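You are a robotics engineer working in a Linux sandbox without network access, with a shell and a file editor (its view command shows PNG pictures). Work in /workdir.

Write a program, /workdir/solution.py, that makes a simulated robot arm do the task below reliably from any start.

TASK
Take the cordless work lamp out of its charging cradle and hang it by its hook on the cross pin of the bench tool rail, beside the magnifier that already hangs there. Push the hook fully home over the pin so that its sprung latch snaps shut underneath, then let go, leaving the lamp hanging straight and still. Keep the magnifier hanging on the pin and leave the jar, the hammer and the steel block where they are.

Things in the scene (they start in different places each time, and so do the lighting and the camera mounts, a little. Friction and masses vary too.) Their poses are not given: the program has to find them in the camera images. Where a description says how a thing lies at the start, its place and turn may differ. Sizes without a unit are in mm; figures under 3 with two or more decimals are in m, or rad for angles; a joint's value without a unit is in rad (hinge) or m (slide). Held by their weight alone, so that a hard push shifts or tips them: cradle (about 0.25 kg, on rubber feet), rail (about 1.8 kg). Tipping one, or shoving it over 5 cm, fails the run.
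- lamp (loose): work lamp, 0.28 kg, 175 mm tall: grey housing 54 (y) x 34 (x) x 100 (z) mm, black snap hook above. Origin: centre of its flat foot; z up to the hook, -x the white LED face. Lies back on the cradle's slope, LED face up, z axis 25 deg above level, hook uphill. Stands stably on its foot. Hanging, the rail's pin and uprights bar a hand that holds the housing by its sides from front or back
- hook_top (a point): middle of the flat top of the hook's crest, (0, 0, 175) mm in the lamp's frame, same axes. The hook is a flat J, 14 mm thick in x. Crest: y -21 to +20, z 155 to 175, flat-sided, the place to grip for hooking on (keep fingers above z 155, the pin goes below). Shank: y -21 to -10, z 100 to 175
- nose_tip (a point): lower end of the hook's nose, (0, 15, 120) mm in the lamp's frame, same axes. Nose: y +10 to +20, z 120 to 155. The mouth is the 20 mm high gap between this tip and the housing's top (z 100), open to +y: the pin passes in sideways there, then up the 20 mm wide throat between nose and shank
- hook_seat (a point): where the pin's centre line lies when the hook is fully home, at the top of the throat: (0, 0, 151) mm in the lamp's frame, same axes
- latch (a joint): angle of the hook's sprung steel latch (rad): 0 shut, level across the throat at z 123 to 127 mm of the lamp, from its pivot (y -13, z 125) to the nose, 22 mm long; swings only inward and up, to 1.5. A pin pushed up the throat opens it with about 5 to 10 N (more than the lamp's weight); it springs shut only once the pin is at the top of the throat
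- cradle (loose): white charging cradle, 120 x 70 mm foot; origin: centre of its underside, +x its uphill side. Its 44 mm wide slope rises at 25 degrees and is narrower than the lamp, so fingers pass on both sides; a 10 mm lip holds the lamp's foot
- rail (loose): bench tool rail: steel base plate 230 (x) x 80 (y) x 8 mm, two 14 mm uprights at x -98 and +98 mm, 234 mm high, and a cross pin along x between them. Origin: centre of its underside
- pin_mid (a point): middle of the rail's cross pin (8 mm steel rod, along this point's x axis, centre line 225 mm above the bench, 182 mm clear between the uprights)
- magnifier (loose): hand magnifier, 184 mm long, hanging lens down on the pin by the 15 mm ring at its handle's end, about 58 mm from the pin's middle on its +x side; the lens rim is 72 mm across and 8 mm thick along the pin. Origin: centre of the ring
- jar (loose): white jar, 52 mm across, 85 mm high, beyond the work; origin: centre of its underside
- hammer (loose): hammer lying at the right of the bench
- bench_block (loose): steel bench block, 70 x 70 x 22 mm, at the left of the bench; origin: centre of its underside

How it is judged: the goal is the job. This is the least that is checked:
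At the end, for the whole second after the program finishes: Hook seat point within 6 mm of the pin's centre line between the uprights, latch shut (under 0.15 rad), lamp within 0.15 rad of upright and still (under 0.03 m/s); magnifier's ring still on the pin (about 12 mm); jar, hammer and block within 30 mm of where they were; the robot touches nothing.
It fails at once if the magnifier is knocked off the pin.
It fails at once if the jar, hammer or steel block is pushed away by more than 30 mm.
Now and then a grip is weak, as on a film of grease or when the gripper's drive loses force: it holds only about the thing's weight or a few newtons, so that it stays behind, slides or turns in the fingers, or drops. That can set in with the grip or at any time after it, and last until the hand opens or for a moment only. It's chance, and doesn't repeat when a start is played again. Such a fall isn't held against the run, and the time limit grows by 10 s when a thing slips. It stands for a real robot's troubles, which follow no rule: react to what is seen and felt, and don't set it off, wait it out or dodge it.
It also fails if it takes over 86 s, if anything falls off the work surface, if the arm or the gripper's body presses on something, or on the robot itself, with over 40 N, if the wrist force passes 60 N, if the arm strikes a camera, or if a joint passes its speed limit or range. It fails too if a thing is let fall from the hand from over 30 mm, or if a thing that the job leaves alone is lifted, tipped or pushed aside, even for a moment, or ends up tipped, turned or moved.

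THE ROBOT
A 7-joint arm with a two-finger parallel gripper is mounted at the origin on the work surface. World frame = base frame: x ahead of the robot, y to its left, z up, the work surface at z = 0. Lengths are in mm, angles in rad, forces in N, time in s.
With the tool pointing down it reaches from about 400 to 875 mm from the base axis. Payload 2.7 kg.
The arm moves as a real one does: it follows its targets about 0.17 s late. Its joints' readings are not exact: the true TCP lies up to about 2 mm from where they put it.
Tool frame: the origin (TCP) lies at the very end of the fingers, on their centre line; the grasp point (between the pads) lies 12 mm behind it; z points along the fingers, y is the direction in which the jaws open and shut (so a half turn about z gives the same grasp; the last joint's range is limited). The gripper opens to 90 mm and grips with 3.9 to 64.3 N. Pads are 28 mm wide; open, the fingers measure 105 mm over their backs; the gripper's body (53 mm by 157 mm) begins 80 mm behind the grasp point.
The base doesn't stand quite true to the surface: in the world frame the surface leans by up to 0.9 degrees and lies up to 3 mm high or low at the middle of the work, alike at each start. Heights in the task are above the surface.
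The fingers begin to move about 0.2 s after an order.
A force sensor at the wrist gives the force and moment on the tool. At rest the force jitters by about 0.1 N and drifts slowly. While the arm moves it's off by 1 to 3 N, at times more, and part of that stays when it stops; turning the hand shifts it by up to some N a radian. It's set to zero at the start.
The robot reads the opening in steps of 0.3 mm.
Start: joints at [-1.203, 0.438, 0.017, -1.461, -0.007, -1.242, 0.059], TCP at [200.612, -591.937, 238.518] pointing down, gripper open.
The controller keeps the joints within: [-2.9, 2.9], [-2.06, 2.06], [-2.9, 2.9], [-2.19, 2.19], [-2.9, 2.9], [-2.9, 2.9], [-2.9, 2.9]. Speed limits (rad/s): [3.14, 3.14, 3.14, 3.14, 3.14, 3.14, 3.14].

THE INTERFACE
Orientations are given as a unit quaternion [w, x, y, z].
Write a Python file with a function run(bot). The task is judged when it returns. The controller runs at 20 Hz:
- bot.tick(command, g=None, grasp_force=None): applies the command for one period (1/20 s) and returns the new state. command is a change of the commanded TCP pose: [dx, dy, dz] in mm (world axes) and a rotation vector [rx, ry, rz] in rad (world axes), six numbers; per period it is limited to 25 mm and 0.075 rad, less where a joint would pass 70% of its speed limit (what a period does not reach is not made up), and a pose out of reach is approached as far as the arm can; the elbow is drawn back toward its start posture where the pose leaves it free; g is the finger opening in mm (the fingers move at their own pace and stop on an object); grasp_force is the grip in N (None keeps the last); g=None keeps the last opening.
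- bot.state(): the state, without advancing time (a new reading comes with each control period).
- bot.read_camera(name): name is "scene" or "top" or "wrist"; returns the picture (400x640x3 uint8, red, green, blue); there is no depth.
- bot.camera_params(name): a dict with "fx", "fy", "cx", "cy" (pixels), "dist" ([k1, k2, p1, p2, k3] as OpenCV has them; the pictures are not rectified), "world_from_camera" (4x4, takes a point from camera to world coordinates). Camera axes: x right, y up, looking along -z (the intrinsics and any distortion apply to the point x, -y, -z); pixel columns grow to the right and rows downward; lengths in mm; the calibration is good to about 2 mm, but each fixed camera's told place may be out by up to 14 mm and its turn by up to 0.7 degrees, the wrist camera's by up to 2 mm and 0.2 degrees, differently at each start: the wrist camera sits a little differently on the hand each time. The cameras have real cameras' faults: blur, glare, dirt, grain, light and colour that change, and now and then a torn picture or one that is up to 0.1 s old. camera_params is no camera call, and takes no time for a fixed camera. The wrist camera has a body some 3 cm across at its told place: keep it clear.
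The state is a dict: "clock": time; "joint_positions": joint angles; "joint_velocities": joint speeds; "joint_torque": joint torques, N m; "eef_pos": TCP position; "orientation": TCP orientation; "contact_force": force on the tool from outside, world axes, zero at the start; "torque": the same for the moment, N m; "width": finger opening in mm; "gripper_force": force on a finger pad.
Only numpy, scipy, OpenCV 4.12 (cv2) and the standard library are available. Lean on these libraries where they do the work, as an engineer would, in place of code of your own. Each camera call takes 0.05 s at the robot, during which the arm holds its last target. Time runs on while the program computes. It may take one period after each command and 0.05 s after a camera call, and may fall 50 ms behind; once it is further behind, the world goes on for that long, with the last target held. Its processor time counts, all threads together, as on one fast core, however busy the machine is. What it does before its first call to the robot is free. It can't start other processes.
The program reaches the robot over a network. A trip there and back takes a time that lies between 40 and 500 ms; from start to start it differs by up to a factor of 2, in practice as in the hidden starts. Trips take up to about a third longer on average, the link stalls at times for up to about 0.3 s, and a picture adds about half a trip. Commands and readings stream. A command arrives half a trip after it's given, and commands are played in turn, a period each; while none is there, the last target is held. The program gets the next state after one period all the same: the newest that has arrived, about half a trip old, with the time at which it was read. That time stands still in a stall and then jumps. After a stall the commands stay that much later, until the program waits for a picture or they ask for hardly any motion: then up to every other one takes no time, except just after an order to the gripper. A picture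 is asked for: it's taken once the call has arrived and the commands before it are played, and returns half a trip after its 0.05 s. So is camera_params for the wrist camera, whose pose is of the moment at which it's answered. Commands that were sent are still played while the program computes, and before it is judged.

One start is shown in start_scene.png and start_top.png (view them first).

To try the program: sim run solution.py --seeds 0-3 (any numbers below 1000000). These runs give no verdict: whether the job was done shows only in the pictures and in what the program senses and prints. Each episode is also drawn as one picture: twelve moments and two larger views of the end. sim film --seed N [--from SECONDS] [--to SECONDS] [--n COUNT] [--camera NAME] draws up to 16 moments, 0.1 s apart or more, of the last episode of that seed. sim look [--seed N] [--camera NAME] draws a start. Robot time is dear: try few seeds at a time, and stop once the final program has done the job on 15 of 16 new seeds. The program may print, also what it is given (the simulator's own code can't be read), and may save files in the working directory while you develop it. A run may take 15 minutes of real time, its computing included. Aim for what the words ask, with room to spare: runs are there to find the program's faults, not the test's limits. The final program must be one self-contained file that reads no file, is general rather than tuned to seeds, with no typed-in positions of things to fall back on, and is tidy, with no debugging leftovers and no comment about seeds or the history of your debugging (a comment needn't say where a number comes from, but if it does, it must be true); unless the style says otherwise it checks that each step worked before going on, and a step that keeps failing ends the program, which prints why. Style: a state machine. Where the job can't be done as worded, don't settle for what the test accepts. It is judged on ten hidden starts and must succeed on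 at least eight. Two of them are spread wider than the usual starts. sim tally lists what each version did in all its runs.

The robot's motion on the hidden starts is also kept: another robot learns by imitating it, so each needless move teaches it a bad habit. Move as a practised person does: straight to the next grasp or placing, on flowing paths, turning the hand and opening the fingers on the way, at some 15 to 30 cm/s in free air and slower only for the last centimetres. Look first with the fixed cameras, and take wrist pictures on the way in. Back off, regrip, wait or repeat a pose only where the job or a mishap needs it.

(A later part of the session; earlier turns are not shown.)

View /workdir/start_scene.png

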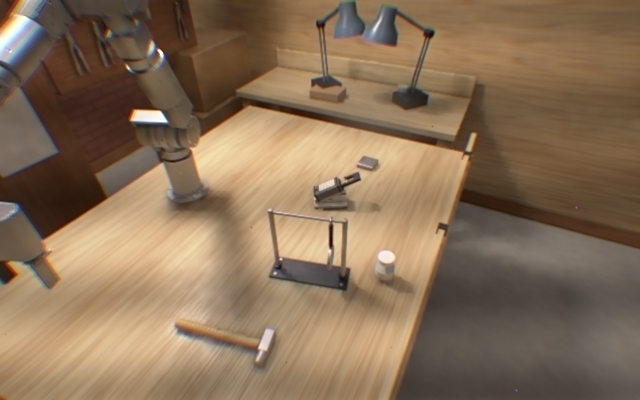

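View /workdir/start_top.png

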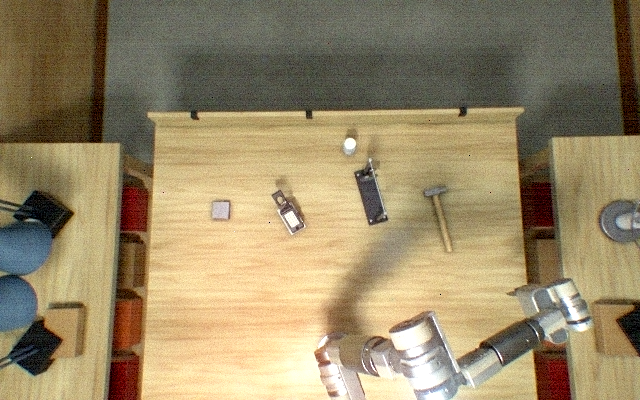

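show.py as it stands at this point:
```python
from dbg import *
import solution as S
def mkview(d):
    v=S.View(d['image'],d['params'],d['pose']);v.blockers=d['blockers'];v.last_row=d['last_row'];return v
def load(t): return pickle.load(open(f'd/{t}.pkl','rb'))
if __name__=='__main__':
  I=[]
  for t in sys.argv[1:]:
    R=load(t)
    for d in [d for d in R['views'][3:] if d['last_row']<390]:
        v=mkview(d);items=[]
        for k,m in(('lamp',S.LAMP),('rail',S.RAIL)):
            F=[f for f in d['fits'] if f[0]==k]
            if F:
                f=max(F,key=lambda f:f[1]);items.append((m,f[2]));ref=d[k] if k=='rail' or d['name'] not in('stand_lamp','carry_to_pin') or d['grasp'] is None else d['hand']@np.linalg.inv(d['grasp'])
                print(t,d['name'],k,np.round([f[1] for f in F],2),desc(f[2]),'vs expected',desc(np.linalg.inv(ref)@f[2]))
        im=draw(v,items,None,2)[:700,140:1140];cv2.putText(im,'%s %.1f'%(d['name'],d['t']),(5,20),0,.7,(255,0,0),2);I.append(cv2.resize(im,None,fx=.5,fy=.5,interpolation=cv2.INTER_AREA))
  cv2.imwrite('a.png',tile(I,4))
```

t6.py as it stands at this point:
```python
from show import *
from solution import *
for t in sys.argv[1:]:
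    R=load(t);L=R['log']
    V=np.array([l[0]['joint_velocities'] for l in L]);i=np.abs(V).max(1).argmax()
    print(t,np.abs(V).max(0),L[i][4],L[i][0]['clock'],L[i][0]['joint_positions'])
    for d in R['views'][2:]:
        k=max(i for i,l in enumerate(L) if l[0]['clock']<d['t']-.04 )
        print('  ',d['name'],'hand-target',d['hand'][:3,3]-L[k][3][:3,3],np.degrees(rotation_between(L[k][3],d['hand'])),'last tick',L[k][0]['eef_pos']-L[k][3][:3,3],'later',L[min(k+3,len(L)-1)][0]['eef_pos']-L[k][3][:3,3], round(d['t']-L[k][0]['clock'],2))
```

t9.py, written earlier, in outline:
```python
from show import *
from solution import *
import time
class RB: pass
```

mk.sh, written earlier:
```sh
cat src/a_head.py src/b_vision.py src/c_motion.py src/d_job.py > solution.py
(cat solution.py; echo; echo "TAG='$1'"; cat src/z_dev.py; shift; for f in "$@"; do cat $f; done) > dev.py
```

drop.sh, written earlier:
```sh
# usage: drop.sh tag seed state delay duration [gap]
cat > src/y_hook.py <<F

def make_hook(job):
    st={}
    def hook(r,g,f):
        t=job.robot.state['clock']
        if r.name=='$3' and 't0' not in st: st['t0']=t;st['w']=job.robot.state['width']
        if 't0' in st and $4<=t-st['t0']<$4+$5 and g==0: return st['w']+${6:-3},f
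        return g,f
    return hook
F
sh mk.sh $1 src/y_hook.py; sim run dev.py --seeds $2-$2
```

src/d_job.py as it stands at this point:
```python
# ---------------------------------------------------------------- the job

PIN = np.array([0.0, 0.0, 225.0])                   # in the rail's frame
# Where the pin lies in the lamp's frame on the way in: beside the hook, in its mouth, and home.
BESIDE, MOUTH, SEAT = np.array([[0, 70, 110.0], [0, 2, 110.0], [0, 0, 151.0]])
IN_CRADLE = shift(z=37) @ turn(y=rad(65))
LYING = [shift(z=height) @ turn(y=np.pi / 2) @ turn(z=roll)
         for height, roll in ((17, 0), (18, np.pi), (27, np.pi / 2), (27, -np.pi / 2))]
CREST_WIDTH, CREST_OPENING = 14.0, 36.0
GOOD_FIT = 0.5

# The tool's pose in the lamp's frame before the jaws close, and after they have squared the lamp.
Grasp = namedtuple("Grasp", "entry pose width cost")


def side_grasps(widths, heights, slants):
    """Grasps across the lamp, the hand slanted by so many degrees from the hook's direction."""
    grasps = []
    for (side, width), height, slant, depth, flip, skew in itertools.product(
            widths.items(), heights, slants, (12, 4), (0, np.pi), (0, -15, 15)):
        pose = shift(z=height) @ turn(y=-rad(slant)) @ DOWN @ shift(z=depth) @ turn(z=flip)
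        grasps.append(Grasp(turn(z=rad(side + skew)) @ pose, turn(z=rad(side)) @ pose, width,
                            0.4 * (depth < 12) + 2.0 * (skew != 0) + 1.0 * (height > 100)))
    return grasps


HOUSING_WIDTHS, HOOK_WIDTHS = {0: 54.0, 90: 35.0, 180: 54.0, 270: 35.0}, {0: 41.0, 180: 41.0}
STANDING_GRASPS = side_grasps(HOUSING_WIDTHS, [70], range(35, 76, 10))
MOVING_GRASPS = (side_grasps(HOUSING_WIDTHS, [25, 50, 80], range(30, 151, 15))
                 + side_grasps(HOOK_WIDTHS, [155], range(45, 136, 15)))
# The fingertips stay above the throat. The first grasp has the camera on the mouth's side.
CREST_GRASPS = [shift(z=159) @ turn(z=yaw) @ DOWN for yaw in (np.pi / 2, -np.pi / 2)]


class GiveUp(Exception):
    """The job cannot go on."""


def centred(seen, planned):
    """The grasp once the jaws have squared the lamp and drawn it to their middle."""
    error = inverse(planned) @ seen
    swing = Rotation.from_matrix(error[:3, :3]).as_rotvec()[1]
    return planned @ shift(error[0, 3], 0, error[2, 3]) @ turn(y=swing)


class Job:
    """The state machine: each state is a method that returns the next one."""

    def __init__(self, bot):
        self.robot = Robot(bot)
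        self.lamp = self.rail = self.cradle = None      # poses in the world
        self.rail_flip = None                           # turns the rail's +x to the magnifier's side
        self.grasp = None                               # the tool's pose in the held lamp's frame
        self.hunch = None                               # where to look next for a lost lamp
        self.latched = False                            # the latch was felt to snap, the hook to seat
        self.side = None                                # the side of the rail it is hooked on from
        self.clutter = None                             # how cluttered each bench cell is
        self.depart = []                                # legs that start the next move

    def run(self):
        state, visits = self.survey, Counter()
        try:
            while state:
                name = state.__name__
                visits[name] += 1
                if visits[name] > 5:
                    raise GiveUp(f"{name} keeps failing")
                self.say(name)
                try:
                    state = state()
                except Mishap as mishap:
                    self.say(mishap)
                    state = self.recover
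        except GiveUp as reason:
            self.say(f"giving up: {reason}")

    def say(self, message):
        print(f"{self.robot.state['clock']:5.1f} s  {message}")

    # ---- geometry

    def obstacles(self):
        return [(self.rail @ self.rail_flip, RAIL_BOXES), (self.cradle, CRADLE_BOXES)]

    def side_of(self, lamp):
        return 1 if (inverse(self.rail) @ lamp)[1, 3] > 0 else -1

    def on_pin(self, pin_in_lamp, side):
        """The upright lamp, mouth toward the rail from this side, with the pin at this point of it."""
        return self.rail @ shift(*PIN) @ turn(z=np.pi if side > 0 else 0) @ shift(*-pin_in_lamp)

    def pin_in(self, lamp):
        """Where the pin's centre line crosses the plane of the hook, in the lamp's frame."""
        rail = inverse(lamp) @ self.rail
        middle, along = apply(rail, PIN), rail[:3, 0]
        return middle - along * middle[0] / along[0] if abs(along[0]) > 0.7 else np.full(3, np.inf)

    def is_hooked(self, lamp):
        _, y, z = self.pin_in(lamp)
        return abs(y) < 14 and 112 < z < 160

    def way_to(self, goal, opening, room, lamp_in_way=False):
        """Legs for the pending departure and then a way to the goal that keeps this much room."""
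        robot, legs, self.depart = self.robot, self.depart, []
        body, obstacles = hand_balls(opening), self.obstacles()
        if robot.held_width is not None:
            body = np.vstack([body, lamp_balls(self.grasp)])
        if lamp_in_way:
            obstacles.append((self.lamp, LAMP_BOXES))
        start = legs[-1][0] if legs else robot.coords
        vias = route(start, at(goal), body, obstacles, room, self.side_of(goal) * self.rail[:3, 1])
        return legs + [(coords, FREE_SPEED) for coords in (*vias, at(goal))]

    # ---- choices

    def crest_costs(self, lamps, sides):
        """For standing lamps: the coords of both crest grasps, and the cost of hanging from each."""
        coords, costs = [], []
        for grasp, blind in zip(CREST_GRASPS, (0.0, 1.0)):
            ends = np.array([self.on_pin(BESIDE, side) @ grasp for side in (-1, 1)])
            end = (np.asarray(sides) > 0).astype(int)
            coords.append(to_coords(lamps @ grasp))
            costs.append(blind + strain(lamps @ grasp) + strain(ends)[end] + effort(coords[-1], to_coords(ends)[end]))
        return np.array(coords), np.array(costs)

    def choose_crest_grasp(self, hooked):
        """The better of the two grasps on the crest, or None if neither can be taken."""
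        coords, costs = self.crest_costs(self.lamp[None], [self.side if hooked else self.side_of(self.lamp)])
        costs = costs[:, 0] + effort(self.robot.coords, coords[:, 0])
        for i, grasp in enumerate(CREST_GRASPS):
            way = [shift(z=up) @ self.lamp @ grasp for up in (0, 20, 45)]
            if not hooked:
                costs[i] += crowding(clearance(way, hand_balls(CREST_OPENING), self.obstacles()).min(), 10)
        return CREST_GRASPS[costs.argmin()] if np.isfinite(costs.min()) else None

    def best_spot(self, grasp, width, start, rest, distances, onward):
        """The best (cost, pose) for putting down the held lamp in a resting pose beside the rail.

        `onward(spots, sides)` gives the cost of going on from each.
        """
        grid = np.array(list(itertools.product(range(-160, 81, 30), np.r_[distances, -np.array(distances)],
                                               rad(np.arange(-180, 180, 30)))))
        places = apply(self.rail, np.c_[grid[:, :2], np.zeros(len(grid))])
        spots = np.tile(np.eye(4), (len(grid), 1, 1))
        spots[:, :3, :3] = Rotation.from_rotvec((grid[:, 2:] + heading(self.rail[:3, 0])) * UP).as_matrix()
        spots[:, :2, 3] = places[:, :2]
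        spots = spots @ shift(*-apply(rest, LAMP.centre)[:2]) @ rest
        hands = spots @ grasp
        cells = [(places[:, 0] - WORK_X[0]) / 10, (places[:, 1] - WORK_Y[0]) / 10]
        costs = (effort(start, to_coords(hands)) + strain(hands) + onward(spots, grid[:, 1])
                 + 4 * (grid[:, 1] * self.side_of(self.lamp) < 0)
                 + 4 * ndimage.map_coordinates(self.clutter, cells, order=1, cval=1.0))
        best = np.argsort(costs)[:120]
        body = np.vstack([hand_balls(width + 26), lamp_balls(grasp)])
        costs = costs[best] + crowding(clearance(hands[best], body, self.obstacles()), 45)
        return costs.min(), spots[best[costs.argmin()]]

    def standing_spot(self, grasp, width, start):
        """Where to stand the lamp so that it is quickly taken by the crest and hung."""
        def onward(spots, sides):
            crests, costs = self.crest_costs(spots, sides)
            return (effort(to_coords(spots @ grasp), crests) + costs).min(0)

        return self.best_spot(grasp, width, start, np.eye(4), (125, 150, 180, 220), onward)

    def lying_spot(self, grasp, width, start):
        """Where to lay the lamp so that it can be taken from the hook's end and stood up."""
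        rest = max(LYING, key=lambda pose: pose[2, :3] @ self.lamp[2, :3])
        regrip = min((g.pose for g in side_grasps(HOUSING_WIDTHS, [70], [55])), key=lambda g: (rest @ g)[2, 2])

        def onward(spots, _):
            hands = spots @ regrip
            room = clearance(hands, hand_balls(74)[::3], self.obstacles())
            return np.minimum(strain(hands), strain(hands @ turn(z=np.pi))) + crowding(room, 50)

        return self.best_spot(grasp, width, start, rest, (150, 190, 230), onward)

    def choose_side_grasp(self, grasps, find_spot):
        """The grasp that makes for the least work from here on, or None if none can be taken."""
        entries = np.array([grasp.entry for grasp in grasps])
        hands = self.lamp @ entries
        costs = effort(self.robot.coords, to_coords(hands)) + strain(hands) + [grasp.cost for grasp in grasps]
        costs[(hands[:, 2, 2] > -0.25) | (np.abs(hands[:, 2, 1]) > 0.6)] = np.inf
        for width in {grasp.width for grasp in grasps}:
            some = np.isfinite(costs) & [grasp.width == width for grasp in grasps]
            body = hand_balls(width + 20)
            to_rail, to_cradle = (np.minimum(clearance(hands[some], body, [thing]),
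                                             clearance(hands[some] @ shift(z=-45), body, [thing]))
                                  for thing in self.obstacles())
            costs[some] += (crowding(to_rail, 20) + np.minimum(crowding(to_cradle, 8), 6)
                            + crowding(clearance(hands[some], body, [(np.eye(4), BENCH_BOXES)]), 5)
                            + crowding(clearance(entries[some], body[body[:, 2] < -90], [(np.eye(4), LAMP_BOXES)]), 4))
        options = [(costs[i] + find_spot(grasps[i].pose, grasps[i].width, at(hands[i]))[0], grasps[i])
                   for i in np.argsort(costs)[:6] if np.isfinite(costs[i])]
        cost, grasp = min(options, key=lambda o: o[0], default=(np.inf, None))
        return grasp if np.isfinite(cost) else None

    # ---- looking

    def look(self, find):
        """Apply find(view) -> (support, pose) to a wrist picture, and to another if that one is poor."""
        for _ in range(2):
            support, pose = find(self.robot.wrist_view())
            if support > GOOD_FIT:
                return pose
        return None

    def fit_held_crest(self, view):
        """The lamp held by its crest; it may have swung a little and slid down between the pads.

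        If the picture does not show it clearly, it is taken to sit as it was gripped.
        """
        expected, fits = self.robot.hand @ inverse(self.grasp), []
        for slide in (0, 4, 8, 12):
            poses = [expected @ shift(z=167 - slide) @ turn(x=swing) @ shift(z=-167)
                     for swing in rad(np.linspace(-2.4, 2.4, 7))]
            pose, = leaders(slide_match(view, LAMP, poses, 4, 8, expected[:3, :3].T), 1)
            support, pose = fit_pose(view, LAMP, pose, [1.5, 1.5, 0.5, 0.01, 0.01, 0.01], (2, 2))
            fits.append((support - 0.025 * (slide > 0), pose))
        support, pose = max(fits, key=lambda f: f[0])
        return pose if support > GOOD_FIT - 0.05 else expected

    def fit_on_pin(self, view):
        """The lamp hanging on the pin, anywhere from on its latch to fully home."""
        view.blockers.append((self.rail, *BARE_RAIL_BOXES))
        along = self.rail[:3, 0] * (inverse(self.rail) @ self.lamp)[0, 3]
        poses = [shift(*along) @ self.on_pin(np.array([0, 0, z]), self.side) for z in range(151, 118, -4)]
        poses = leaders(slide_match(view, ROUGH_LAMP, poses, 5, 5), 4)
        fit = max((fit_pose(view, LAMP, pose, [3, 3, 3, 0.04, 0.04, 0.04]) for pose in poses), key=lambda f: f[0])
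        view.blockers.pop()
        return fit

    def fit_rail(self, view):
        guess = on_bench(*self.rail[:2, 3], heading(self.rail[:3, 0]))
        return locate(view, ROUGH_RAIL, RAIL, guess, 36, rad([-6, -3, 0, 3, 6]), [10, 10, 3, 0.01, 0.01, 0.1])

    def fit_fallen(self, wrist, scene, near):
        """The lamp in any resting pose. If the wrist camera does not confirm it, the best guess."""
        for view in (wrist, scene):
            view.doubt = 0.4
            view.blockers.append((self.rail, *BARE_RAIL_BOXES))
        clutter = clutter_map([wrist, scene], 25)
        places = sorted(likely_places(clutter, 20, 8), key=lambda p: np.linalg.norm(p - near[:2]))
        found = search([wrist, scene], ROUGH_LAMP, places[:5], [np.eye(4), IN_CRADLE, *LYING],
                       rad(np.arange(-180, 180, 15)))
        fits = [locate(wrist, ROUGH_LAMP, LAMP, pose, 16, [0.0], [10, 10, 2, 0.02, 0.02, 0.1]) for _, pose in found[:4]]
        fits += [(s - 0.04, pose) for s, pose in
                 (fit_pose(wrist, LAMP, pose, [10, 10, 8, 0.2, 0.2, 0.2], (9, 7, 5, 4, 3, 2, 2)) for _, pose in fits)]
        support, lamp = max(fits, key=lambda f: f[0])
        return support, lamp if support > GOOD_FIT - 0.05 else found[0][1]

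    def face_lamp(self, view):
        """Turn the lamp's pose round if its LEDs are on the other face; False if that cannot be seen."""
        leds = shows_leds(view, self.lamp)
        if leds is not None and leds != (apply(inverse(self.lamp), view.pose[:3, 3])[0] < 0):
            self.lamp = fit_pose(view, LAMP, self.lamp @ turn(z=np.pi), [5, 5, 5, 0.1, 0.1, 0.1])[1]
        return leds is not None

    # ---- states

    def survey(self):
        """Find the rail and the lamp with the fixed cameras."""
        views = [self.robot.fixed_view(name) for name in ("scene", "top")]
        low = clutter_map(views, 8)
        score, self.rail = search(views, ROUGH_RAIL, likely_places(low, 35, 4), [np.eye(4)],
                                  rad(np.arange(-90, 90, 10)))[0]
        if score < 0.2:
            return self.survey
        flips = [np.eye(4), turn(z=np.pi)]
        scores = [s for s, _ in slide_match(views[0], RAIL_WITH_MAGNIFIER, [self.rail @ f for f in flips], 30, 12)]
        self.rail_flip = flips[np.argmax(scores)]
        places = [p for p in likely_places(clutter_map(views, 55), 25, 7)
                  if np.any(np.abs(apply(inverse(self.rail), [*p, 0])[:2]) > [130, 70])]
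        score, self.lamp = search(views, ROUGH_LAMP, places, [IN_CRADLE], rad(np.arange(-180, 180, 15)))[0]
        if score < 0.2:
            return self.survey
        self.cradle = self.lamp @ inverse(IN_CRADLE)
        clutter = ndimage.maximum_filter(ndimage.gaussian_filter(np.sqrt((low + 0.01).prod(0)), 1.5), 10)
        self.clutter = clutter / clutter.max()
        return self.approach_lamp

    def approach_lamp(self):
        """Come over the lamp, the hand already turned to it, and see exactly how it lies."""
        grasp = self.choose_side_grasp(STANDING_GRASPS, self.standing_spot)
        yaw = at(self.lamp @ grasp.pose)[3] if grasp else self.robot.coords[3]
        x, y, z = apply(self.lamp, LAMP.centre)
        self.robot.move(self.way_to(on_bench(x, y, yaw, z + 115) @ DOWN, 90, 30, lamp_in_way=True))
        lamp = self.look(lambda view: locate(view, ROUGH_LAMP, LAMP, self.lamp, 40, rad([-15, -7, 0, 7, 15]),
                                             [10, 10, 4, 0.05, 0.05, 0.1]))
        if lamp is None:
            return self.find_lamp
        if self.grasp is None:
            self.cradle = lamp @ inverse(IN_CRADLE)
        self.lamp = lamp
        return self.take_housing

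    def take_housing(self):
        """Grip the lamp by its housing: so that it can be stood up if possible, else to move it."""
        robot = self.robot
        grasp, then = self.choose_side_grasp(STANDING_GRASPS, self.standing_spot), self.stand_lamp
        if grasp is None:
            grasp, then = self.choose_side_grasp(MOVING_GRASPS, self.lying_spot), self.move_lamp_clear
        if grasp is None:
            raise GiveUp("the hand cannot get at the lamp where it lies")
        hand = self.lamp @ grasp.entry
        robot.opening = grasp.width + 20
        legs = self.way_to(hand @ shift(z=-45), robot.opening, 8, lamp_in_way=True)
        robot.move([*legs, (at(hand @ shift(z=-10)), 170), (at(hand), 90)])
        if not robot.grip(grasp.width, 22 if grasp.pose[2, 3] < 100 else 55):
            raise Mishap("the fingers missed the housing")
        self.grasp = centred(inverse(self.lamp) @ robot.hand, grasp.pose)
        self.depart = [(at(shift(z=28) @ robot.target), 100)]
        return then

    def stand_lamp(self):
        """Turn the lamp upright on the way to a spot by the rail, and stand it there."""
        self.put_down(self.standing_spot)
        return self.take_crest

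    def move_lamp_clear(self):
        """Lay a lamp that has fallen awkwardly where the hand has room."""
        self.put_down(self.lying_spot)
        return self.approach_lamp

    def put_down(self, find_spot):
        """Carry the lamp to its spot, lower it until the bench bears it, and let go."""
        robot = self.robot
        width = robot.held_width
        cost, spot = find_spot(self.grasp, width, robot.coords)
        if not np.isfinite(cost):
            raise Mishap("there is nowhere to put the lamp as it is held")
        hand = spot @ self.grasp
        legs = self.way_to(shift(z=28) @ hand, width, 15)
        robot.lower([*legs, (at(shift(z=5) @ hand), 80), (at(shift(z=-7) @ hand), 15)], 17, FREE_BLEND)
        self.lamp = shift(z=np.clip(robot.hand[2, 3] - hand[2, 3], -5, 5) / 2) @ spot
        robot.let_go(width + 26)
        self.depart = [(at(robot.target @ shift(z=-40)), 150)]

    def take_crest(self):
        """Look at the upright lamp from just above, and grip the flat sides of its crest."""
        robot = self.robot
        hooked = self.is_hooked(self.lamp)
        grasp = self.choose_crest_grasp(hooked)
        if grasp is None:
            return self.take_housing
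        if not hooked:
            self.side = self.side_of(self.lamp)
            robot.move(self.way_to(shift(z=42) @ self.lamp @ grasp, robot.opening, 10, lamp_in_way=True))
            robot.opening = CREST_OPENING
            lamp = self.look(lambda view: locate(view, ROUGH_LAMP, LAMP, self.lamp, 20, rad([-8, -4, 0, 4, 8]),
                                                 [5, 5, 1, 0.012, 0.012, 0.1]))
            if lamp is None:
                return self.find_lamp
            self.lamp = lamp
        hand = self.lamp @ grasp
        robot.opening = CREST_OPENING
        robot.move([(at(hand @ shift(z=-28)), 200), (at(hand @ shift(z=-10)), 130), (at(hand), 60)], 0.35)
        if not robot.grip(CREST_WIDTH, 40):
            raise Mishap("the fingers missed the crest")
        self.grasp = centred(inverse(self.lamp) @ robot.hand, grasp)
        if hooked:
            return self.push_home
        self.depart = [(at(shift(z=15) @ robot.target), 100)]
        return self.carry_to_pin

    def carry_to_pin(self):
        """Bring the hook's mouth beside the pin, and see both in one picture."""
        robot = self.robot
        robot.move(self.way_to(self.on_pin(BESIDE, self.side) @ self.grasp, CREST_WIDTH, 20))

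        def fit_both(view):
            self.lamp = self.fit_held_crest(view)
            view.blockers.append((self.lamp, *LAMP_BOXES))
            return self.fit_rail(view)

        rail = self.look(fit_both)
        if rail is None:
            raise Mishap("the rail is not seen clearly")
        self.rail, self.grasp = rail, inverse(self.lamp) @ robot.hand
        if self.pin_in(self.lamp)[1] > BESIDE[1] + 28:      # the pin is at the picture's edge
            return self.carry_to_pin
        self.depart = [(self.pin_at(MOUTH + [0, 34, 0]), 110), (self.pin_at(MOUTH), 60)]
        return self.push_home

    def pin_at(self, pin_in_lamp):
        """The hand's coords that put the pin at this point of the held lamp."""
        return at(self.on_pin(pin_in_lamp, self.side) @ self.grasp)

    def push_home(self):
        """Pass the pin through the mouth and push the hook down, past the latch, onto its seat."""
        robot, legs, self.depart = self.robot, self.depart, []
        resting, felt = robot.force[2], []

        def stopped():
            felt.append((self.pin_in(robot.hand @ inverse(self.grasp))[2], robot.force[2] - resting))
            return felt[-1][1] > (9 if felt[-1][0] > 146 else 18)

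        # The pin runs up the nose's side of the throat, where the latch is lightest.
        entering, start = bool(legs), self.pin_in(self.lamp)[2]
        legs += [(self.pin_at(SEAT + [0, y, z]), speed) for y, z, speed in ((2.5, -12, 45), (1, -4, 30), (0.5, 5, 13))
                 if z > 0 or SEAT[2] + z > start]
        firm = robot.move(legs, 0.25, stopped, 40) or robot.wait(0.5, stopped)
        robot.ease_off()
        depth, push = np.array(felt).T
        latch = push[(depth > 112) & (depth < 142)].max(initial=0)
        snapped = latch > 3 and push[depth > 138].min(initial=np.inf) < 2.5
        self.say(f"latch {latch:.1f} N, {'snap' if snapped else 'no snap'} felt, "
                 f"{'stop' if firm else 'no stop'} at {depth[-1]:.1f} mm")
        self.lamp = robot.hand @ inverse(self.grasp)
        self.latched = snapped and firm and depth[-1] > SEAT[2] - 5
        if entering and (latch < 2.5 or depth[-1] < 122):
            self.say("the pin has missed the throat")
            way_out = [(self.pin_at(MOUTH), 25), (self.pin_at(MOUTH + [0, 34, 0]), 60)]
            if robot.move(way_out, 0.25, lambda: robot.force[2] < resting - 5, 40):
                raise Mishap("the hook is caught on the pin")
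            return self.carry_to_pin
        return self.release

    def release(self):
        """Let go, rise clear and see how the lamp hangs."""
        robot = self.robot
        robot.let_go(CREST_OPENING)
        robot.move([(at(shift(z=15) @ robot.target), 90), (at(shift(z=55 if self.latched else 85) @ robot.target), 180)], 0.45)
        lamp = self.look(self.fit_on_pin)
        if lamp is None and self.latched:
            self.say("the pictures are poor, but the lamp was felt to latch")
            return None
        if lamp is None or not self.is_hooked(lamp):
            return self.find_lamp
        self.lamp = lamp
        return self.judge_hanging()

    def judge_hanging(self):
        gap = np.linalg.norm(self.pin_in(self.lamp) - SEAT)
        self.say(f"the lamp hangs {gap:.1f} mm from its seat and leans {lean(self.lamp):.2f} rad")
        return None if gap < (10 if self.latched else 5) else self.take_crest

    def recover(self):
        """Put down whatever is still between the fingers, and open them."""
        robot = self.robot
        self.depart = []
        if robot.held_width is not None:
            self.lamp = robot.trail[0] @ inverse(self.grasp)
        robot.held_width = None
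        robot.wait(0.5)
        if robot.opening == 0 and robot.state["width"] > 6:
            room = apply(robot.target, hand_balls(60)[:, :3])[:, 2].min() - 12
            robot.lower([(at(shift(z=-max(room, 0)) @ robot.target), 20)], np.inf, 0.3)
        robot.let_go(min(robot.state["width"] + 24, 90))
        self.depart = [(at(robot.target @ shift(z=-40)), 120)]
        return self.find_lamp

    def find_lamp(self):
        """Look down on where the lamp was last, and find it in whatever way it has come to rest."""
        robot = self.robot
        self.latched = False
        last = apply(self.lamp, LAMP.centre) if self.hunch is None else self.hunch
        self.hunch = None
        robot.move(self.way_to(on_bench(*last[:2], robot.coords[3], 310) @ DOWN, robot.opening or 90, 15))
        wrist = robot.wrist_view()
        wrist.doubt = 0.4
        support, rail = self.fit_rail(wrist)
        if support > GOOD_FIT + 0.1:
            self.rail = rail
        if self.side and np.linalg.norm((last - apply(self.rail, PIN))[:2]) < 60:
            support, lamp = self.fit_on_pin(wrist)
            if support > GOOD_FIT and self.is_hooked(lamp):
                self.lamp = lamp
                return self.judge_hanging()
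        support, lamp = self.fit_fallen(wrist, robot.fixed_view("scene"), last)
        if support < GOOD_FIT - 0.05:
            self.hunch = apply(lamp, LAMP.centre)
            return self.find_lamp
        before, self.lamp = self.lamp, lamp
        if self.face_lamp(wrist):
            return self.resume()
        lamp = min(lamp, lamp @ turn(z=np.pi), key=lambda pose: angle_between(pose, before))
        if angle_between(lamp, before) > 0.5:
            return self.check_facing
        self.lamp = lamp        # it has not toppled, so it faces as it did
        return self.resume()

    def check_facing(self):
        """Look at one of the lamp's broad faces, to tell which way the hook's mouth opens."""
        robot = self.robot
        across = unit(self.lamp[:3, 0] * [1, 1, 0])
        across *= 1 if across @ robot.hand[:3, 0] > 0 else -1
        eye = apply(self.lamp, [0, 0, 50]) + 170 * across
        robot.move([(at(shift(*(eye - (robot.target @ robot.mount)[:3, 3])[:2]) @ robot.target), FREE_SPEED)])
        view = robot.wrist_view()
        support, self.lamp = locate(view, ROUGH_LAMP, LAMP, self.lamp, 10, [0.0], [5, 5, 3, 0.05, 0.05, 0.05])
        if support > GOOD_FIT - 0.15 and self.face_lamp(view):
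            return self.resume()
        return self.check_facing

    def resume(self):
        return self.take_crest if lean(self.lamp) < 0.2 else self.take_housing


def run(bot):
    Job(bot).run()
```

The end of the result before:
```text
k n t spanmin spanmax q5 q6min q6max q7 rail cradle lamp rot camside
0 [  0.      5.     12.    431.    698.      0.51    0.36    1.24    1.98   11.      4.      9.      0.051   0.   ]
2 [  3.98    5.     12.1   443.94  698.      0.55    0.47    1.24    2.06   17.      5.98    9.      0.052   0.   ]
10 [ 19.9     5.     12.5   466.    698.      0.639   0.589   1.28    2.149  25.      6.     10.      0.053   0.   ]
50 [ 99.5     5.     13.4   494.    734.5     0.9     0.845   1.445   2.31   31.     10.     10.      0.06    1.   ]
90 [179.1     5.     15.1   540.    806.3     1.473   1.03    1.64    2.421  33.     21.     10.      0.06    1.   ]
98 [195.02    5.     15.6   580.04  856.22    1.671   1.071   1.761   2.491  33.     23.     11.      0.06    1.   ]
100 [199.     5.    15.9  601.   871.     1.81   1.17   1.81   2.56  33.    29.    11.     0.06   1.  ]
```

```bash
cd /workdir; sed -i 's/zip(CREST_GRASPS, (0.0, 1.0))/zip(CREST_GRASPS, (0.0, 2.0))/' src/d_job.py; sh mk.sh f src/y_after.py; sed -i 's/(0.0, 2.0))/(9.0, 0.0))/' dev.py; sim run dev.py --seeds 11-12; sh drop.sh g 13 push_home 0.55 0.6; sh drop.sh h 14 carry_to_pin 1.2 0.5; sim tally | tail -12
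```

```text
seed 11: ran (25.89 s, 0.95 s of it while the program computed)
  peaks (forces smoothed over 0.04 s; joint_speed as a share of its limit): {'wrist_N': 25.26, 'joint_speed': 0.48}
  printed:
      0.0 s  survey
      0.4 s  approach_lamp
      3.4 s  take_housing
      5.7 s  stand_lamp
      9.8 s  take_crest
     14.3 s  carry_to_pin
     16.8 s  push_home
     19.8 s  latch 10.7 N, snap felt, stop at 150.7 mm
     19.8 s  release
     21.4 s  the lamp hangs 1.1 mm from its seat and leans 0.00 rad
    saved f_94348
seed 12: ran (26.54 s, 0.8 s of it while the program computed)
  peaks (forces smoothed over 0.04 s; joint_speed as a share of its limit): {'wrist_N': 22.8, 'joint_speed': 0.47}
  printed:
      0.0 s  survey
      0.3 s  approach_lamp
      5.4 s  take_housing
      7.4 s  stand_lamp
     11.2 s  take_crest
     15.3 s  carry_to_pin
     17.4 s  push_home
     20.5 s  latch 7.7 N, snap felt, stop at 152.3 mm
     20.5 s  release
     22.1 s  the lamp hangs 2.8 mm from its seat and leans 0.01 rad
    saved f_97412
seed 11 drawn, picture: /workdir/pics/film_28_11.png
seed 12 drawn, picture: /workdir/pics/film_28_12.png
2 run
seed 13: ran (50.29 s, 2.38 s of it while the program computed)
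  peaks (forces smoothed over 0.04 s; joint_speed as a share of its limit): {'wrist_N': 26.59, 'joint_speed': 0.69}
  printed:
      0.0 s  survey
      0.3 s  approach_lamp
      5.3 s  take_housing
      7.3 s  stand_lamp
     11.4 s  take_crest
     15.8 s  carry_to_pin
     18.4 s  push_home
     20.0 s  the lamp slipped out of the fingers
     20.0 s  recover
     20.9 s  find_lamp
     22.8 s  check_facing
     25.7 s  take_housing
     28.5 s  stand_lamp
     32.9 s  take_crest
     37.1 s  carry_to_pin
     40.7 s  push_home
     43.8 s  latch 8.5 N, snap felt, stop at 154.6 mm
     43.8 s  release
     45.5 s  the lamp hangs 1.6 mm from its seat and leans 0.02 rad
    saved g_93195
seed 13 drawn, picture: /workdir/pics/film_29_13.png
1 run
seed 14: ran (22.91 s, 1.88 s of it while the program computed)
  peaks (forces smoothed over 0.04 s; joint_speed as a share of its limit): {'wrist_N': 16.95, 'joint_speed': 0.47}
  printed:
      0.0 s  survey
      0.3 s  approach_lamp
      5.2 s  take_housing
      7.2 s  stand_lamp
     10.9 s  take_crest
     15.0 s  carry_to_pin
     17.5 s  the lamp slipped out of the fingers
     17.5 s  recover
     18.4 s  find_lamp
     20.0 s  take_housing
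     20.0 s  giving up: the hand cannot get at the lamp where it lies
    saved h_93505
seed 14 drawn, picture: /workdir/pics/film_30_14.png
1 run
version 5, dev.py: 4 runs, on seeds 2-5; peak wrist force 26 N, highest fall 2 mm, largest shift of a thing to be left alone 1 mm
version 6, dev.py: 1 runs, on seeds 6; peak wrist force 36 N, highest fall 10 mm, largest shift of a thing to be left alone 0 mm
version 7, dev.py: 1 runs, on seeds 7; peak wrist force 9 N, highest fall 57 mm, largest shift of a thing to be left alone 1 mm
version 8, dev.py: 1 runs, on seeds 8; peak wrist force 22 N, highest fall 68 mm, largest shift of a thing to be left alone 0 mm
version 9, dev.py: 1 runs, on seeds 7; peak wrist force 20 N, highest fall 69 mm, largest shift of a thing to be left alone 1 mm
version 10, dev.py: 1 runs, on seeds 8; peak wrist force 17 N, highest fall 51 mm, largest shift of a thing to be left alone 1 mm
version 11, dev.py: 1 runs, on seeds 9; peak wrist force 20 N, highest fall 1 mm, largest shift of a thing to be left alone 1 mm
version 12, dev.py: 1 runs, on seeds 10; peak wrist force 23 N, highest fall 78 mm, largest shift of a thing to be left alone 1 mm
version 13, dev.py: 2 runs, on seeds 11-12; peak wrist force 25 N, highest fall 0 mm, largest shift of a thing to be left alone 1 mm
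version 14, dev.py: 1 runs, on seeds 13; peak wrist force 27 N, highest fall 80 mm, largest shift of a thing to be left alone 2 mm
version 15, dev.py: 1 runs, on seeds 14; peak wrist force 17 N, highest fall 52 mm, largest shift of a thing to be left alone 0 mm
The program as it stands hasn't run.
```

```bash
cd /workdir; python3 show.py h_93505 g_93195 f_94348; python3 t6.py g_93195 | cut -c1-150
```

View /workdir/a.png

```text
h_93505 take_crest lamp [0.71 0.71 0.71] [602.2  53.5  -0.7 -79.6   0.7   0.6] vs expected [1.4 2.2 0.1 0.4 0.7 0.6]
h_93505 find_lamp lamp [0.63 0.63 0.63 0.63 0.63 0.63 0.64 0.64 0.64 0.64 0.64 0.64 0.73 0.73 0.73 0.73] [583.2 -64.6  10.1 120.8  84.4 -98.1] vs expected [ 18.3 -18.1 -92.8 -79.9  84.4 -97.1]
h_93505 find_lamp rail [0.67 0.67 0.67] [ 629.9 -173.3   -0.3    8.8   -0.3    0.5] vs expected [10.2 -9.8 -0.3 -1.2 -0.3  0.5]
g_93195 take_crest lamp [0.75 0.75 0.74] [ 637.1  -90.3   -0.8 -109.9    0.7    0.4] vs expected [2.6 2.7 0.2 0.1 0.7 0.4]
g_93195 carry_to_pin lamp [0.61 0.49 0.44 0.62] [ 595.8 -229.9  105.1  160.     0.2    0.2] vs expected [  0.3  -2.5 -12.   -0.    0.1   0.1]
g_93195 carry_to_pin rail [0.78 0.78 0.78] [ 563.7 -300.8   -1.5  -19.7   -0.1    0.6] vs expected [-4.3 -5.8 -1.5  0.3 -0.1  0.6]
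g_93195 find_lamp lamp [0.06 0.05 0.05 0.06 0.32 0.32 0.35 0.35 0.35 0.35 0.11 0.2  0.12 0.31 0.31 0.43 0.36 0.37 0.05 0.5 ] [ 637.1 -235.6   31.7   65.1  -80.3  174.3] vs expected [-46.8 -62.2 -83.7 -95.4 -79.8 174.6]
g_93195 find_lamp rail [0.83 0.83 0.83] [ 563.5 -299.4   -1.5  -19.7   -0.2    0.5] vs expected [-0.6  1.3  0.   0.1 -0.1 -0. ]
g_93195 check_facing lamp [0.65 0.65 0.64] [ 638.6 -236.5   32.4   65.   -79.9  175.9] vs expected [ 0.6  1.8 -0.  -0.  -0.3  1.5]
g_93195 take_crest lamp [0.63 0.63 0.63] [615.6 -78.4  -2.4 -46.   -0.3   0.5] vs expected [-16.5  -2.7   0.1   3.6  -0.3   0.5]
g_93195 carry_to_pin lamp [0.65 0.56 0.52 0.49] [ 586.5 -236.   114.1  160.3   -0.2    0.2] vs expected [ 1.7  1.2  0.1 -0.  -0.4  0.7]
g_93195 carry_to_pin rail [0.8 0.8 0.8] [ 564.  -300.4   -2.   -19.7   -0.1    0.5] vs expected [ 0.8 -0.7 -0.5 -0.1  0.1  0. ]
g_93195 release lamp [0.69 0.73 0.75 0.53] [ 567.  -303.4   71.5  160.3    0.9   -0.7] vs expected [-3.8  0.7  3.2  0.1  0.9 -0.3]
f_94348 take_crest lamp [0.68 0.68 0.68] [510.7 -32.6  -1.5  76.1  -0.3   0. ] vs expected [-1.7  2.9 -0.2 -0.6 -0.3  0. ]
f_94348 carry_to_pin lamp [0.66 0.63 0.59 0.52] [458.8  88.6 115.2 -13.4   0.3  -1.7] vs expected [-0.7 -5.2  0.1 -0.1  0.3 -1.6]
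f_94348 carry_to_pin rail [0.84 0.84 0.84] [495.  174.5   1.4 -14.2  -0.3   0.7] vs expected [14.  16.5  1.4 -0.9 -0.3  0.7]
f_94348 release lamp [0.63 0.69 0.66 0.57] [493.8 171.5  74.3 -14.1  -0.1  -0. ] vs expected [-0.6 -1.9 -1.2  0.   0.3 -0.7]
g_93195 [0.6   0.961 2.165 1.824 1.835 1.347 1.359] after 48.475 [-0.473  1.131  0.781 -0.175 -0.71  -2.5    1.593]
   approach_lamp hand-target [ 0.337 -1.188  1.197] [-0.095 -0.194  0.025] last tick [ 0.441 -1.829  1.68 ] later [ 0.136 -0.589  0.936] 0.17
   take_crest hand-target [ 0.705 -0.937  3.968] [-0.048 -0.326  0.006] last tick [ 1.852 -1.349  6.19 ] later [ 0.433 -1.305  3.99 ] 0.35
   carry_to_pin hand-target [ 1.225 -0.901  2.098] [-0.122 -0.129 -0.044] last tick [-0.486 -0.422 -2.328] later [ 1.254 -0.845  2.276] 0.37
   find_lamp hand-target [1.258 1.38  1.105] [-0.106  0.009  0.19 ] last tick [-0.565 -2.7   -0.817] later [ 0.392 -0.602  1.32 ] 0.4
   find_lamp hand-target [1.327 1.309 1.282] [-0.106 -0.012  0.181] last tick [-0.565 -2.7   -0.817] later [ 0.392 -0.602  1.32 ] 0.64
   check_facing hand-target [0.173 0.031 0.743] [-0.087  0.059  0.037] last tick [-0.359 -0.776  0.793] later [0.435 0.41  0.726] 0.16
   take_crest hand-target [-0.522 -1.284  0.14 ] [-0.067  0.063  0.05 ] last tick [ 0.951 -0.627  0.485] later [-1.063 -0.766 -0.074] 0.21
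   carry_to_pin hand-target [ 2.322 -0.778 -0.069] [-0.099  0.039  0.001] last tick [0.369 0.138 1.415] later [ 0.417 -0.692  0.917] 0.29
   release hand-target [-0.014 -0.368  0.532] [-0.076  0.068 -0.002] last tick [ 0.079 -0.426  0.429] later [ 0.062 -0.393  0.746] 0.22
   after hand-target [ 0.345 -0.525  1.231] [-0.108  0.005 -0.001] last tick [ 0.145 -0.482  0.97 ] later [ 0.414 -0.583  1.363] 0.16
   after hand-target [ 0.664 -0.703  1.664] [-0.13  -0.039 -0.001] last tick [ 0.493 -0.659  1.473] later [ 0.74  -0.733  1.768] 0.15
   after hand-target [ 0.965 -0.85   2.03 ] [-0.148 -0.078 -0.003] last tick [ 0.814 -0.811  1.87 ] later [ 0.27  -0.504  1.28 ] 0.16
   after hand-target [-11.389  -1.539  -6.082] [-1.013 -3.093  0.122] last tick [-11.466  -1.158  -5.557] later [-11.466  -1.158  -5.557] 0.18
```

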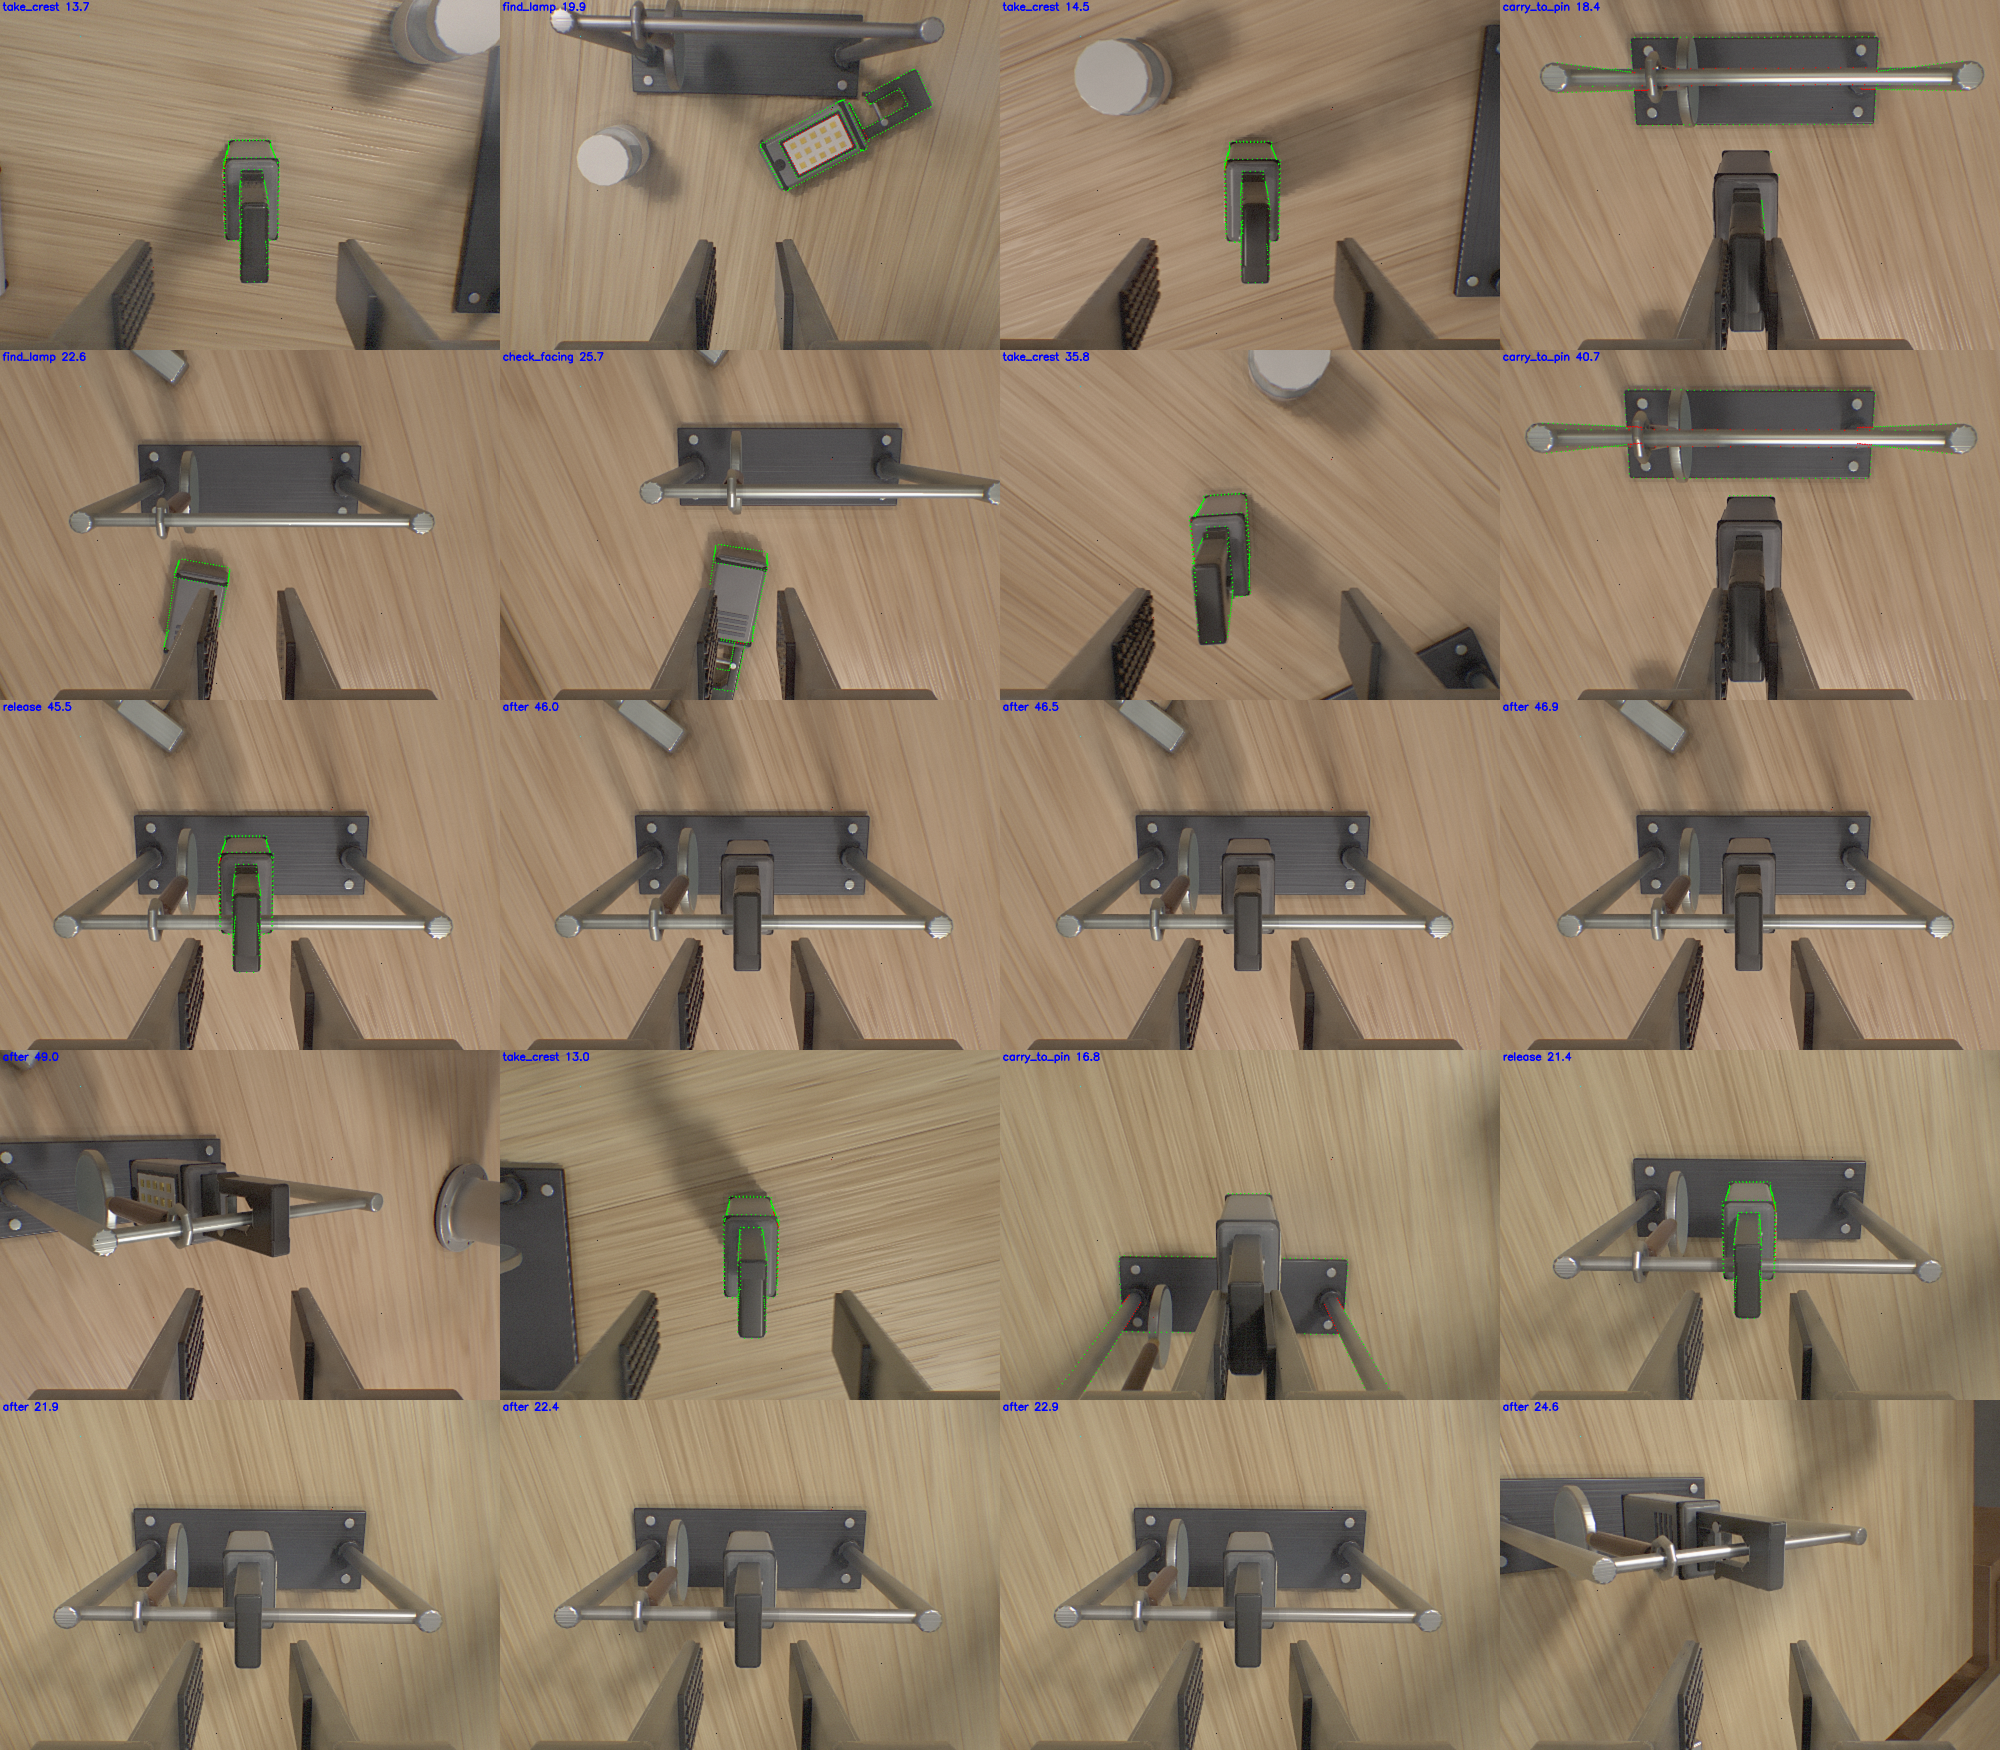

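```bash
cd /workdir; cat > t12.py <<'E'
from t9 import *
import glob
# in-hand slide test
for fn in sorted(glob.glob('d/[a-hr]*_9*.pkl')):
    R=pickle.load(open(fn,'rb'))
    for d in R['views']:
      if d['name']=='carry_to_pin' and max(f[1] for f in d['fits'] if f[0]=='lamp')>.45:
        v=mkview(d);h=d['hand'];e=h@inverse(d['grasp']);inner=7-2.5
        v.blockers=[(h,*boxes(*[((-15, 15), y, (-95, 1)) for y in ((inner, inner + 14), (-inner - 14, -inner))]))];v.last_row=341
        A=[];B=[]
        for z in(8,4,0,-4,-8,-12):
            s,T=max(slide_match(v,LAMP,[e@shift(z=z+167)@turn(x=r)@shift(z=-167) for r in rad(np.linspace(-2.4,2.4,7))],4,8,e[:3,:3].T),key=lambda m:m[0])
            A.append(s);B.append(fit_pose(v,LAMP,T,[1.5,1.5,.5,.01,.01,.01],(2,2))[0])
        A=np.array(A);B=np.array(B);print(fn[2:-4].ljust(9),(1000*(A-A[2])).astype(int),(1000*(B-B[2])).astype(int),A[2].round(2),B[2].round(2))
for fn in sorted(glob.glob('d/[a-hr]*_9*.pkl')):
    R=pickle.load(open(fn,'rb'));V=[mkview(d) for d in R['views'][:2]];d=R['views'][2]
    c=clutter_map(V,45);p=np.sqrt(ndimage.gaussian_filter(c,(0,1.5,1.5),mode='constant')+.01).prod(0);o=[]
    for q in likely_places(c,15,12):
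        g=clearance(shift(*q,10),np.array([[0,0,0,0.]]),[(d['rail'],RAIL_BOXES),(d['lamp']@inverse(IN_CRADLE),boxes(((0,160),(-30,30),(0,50))))])[0]
        val=p[int((q[0]-280)/10),int((q[1]+600)/10)]
        if g>35 and val>.025:o.append('(%d,%d) %.2f g%d'%(*q,val,g))
    print(fn[2:-4],o[:5])
E
python3 t12.py
```

```text
a_96697   [ -48   -8    0  -34  -66 -102] [ -93  -10    0  -67 -104 -113] 0.55 0.69
b_93636   [ -31   -4    0  -28  -59 -103] [ -62   -4    0  -81 -184 -247] 0.62 0.74
c_96717   [ -36   -8    0  -31  -51 -100] [ -73   -2    0 -114 -165 -200] 0.68 0.74
Traceback (most recent call last):
  File "/workdir/t12.py", line 6, in <module>
    for d in R['views']:
             ~^^^^^^^^^
KeyError: 'views'
```

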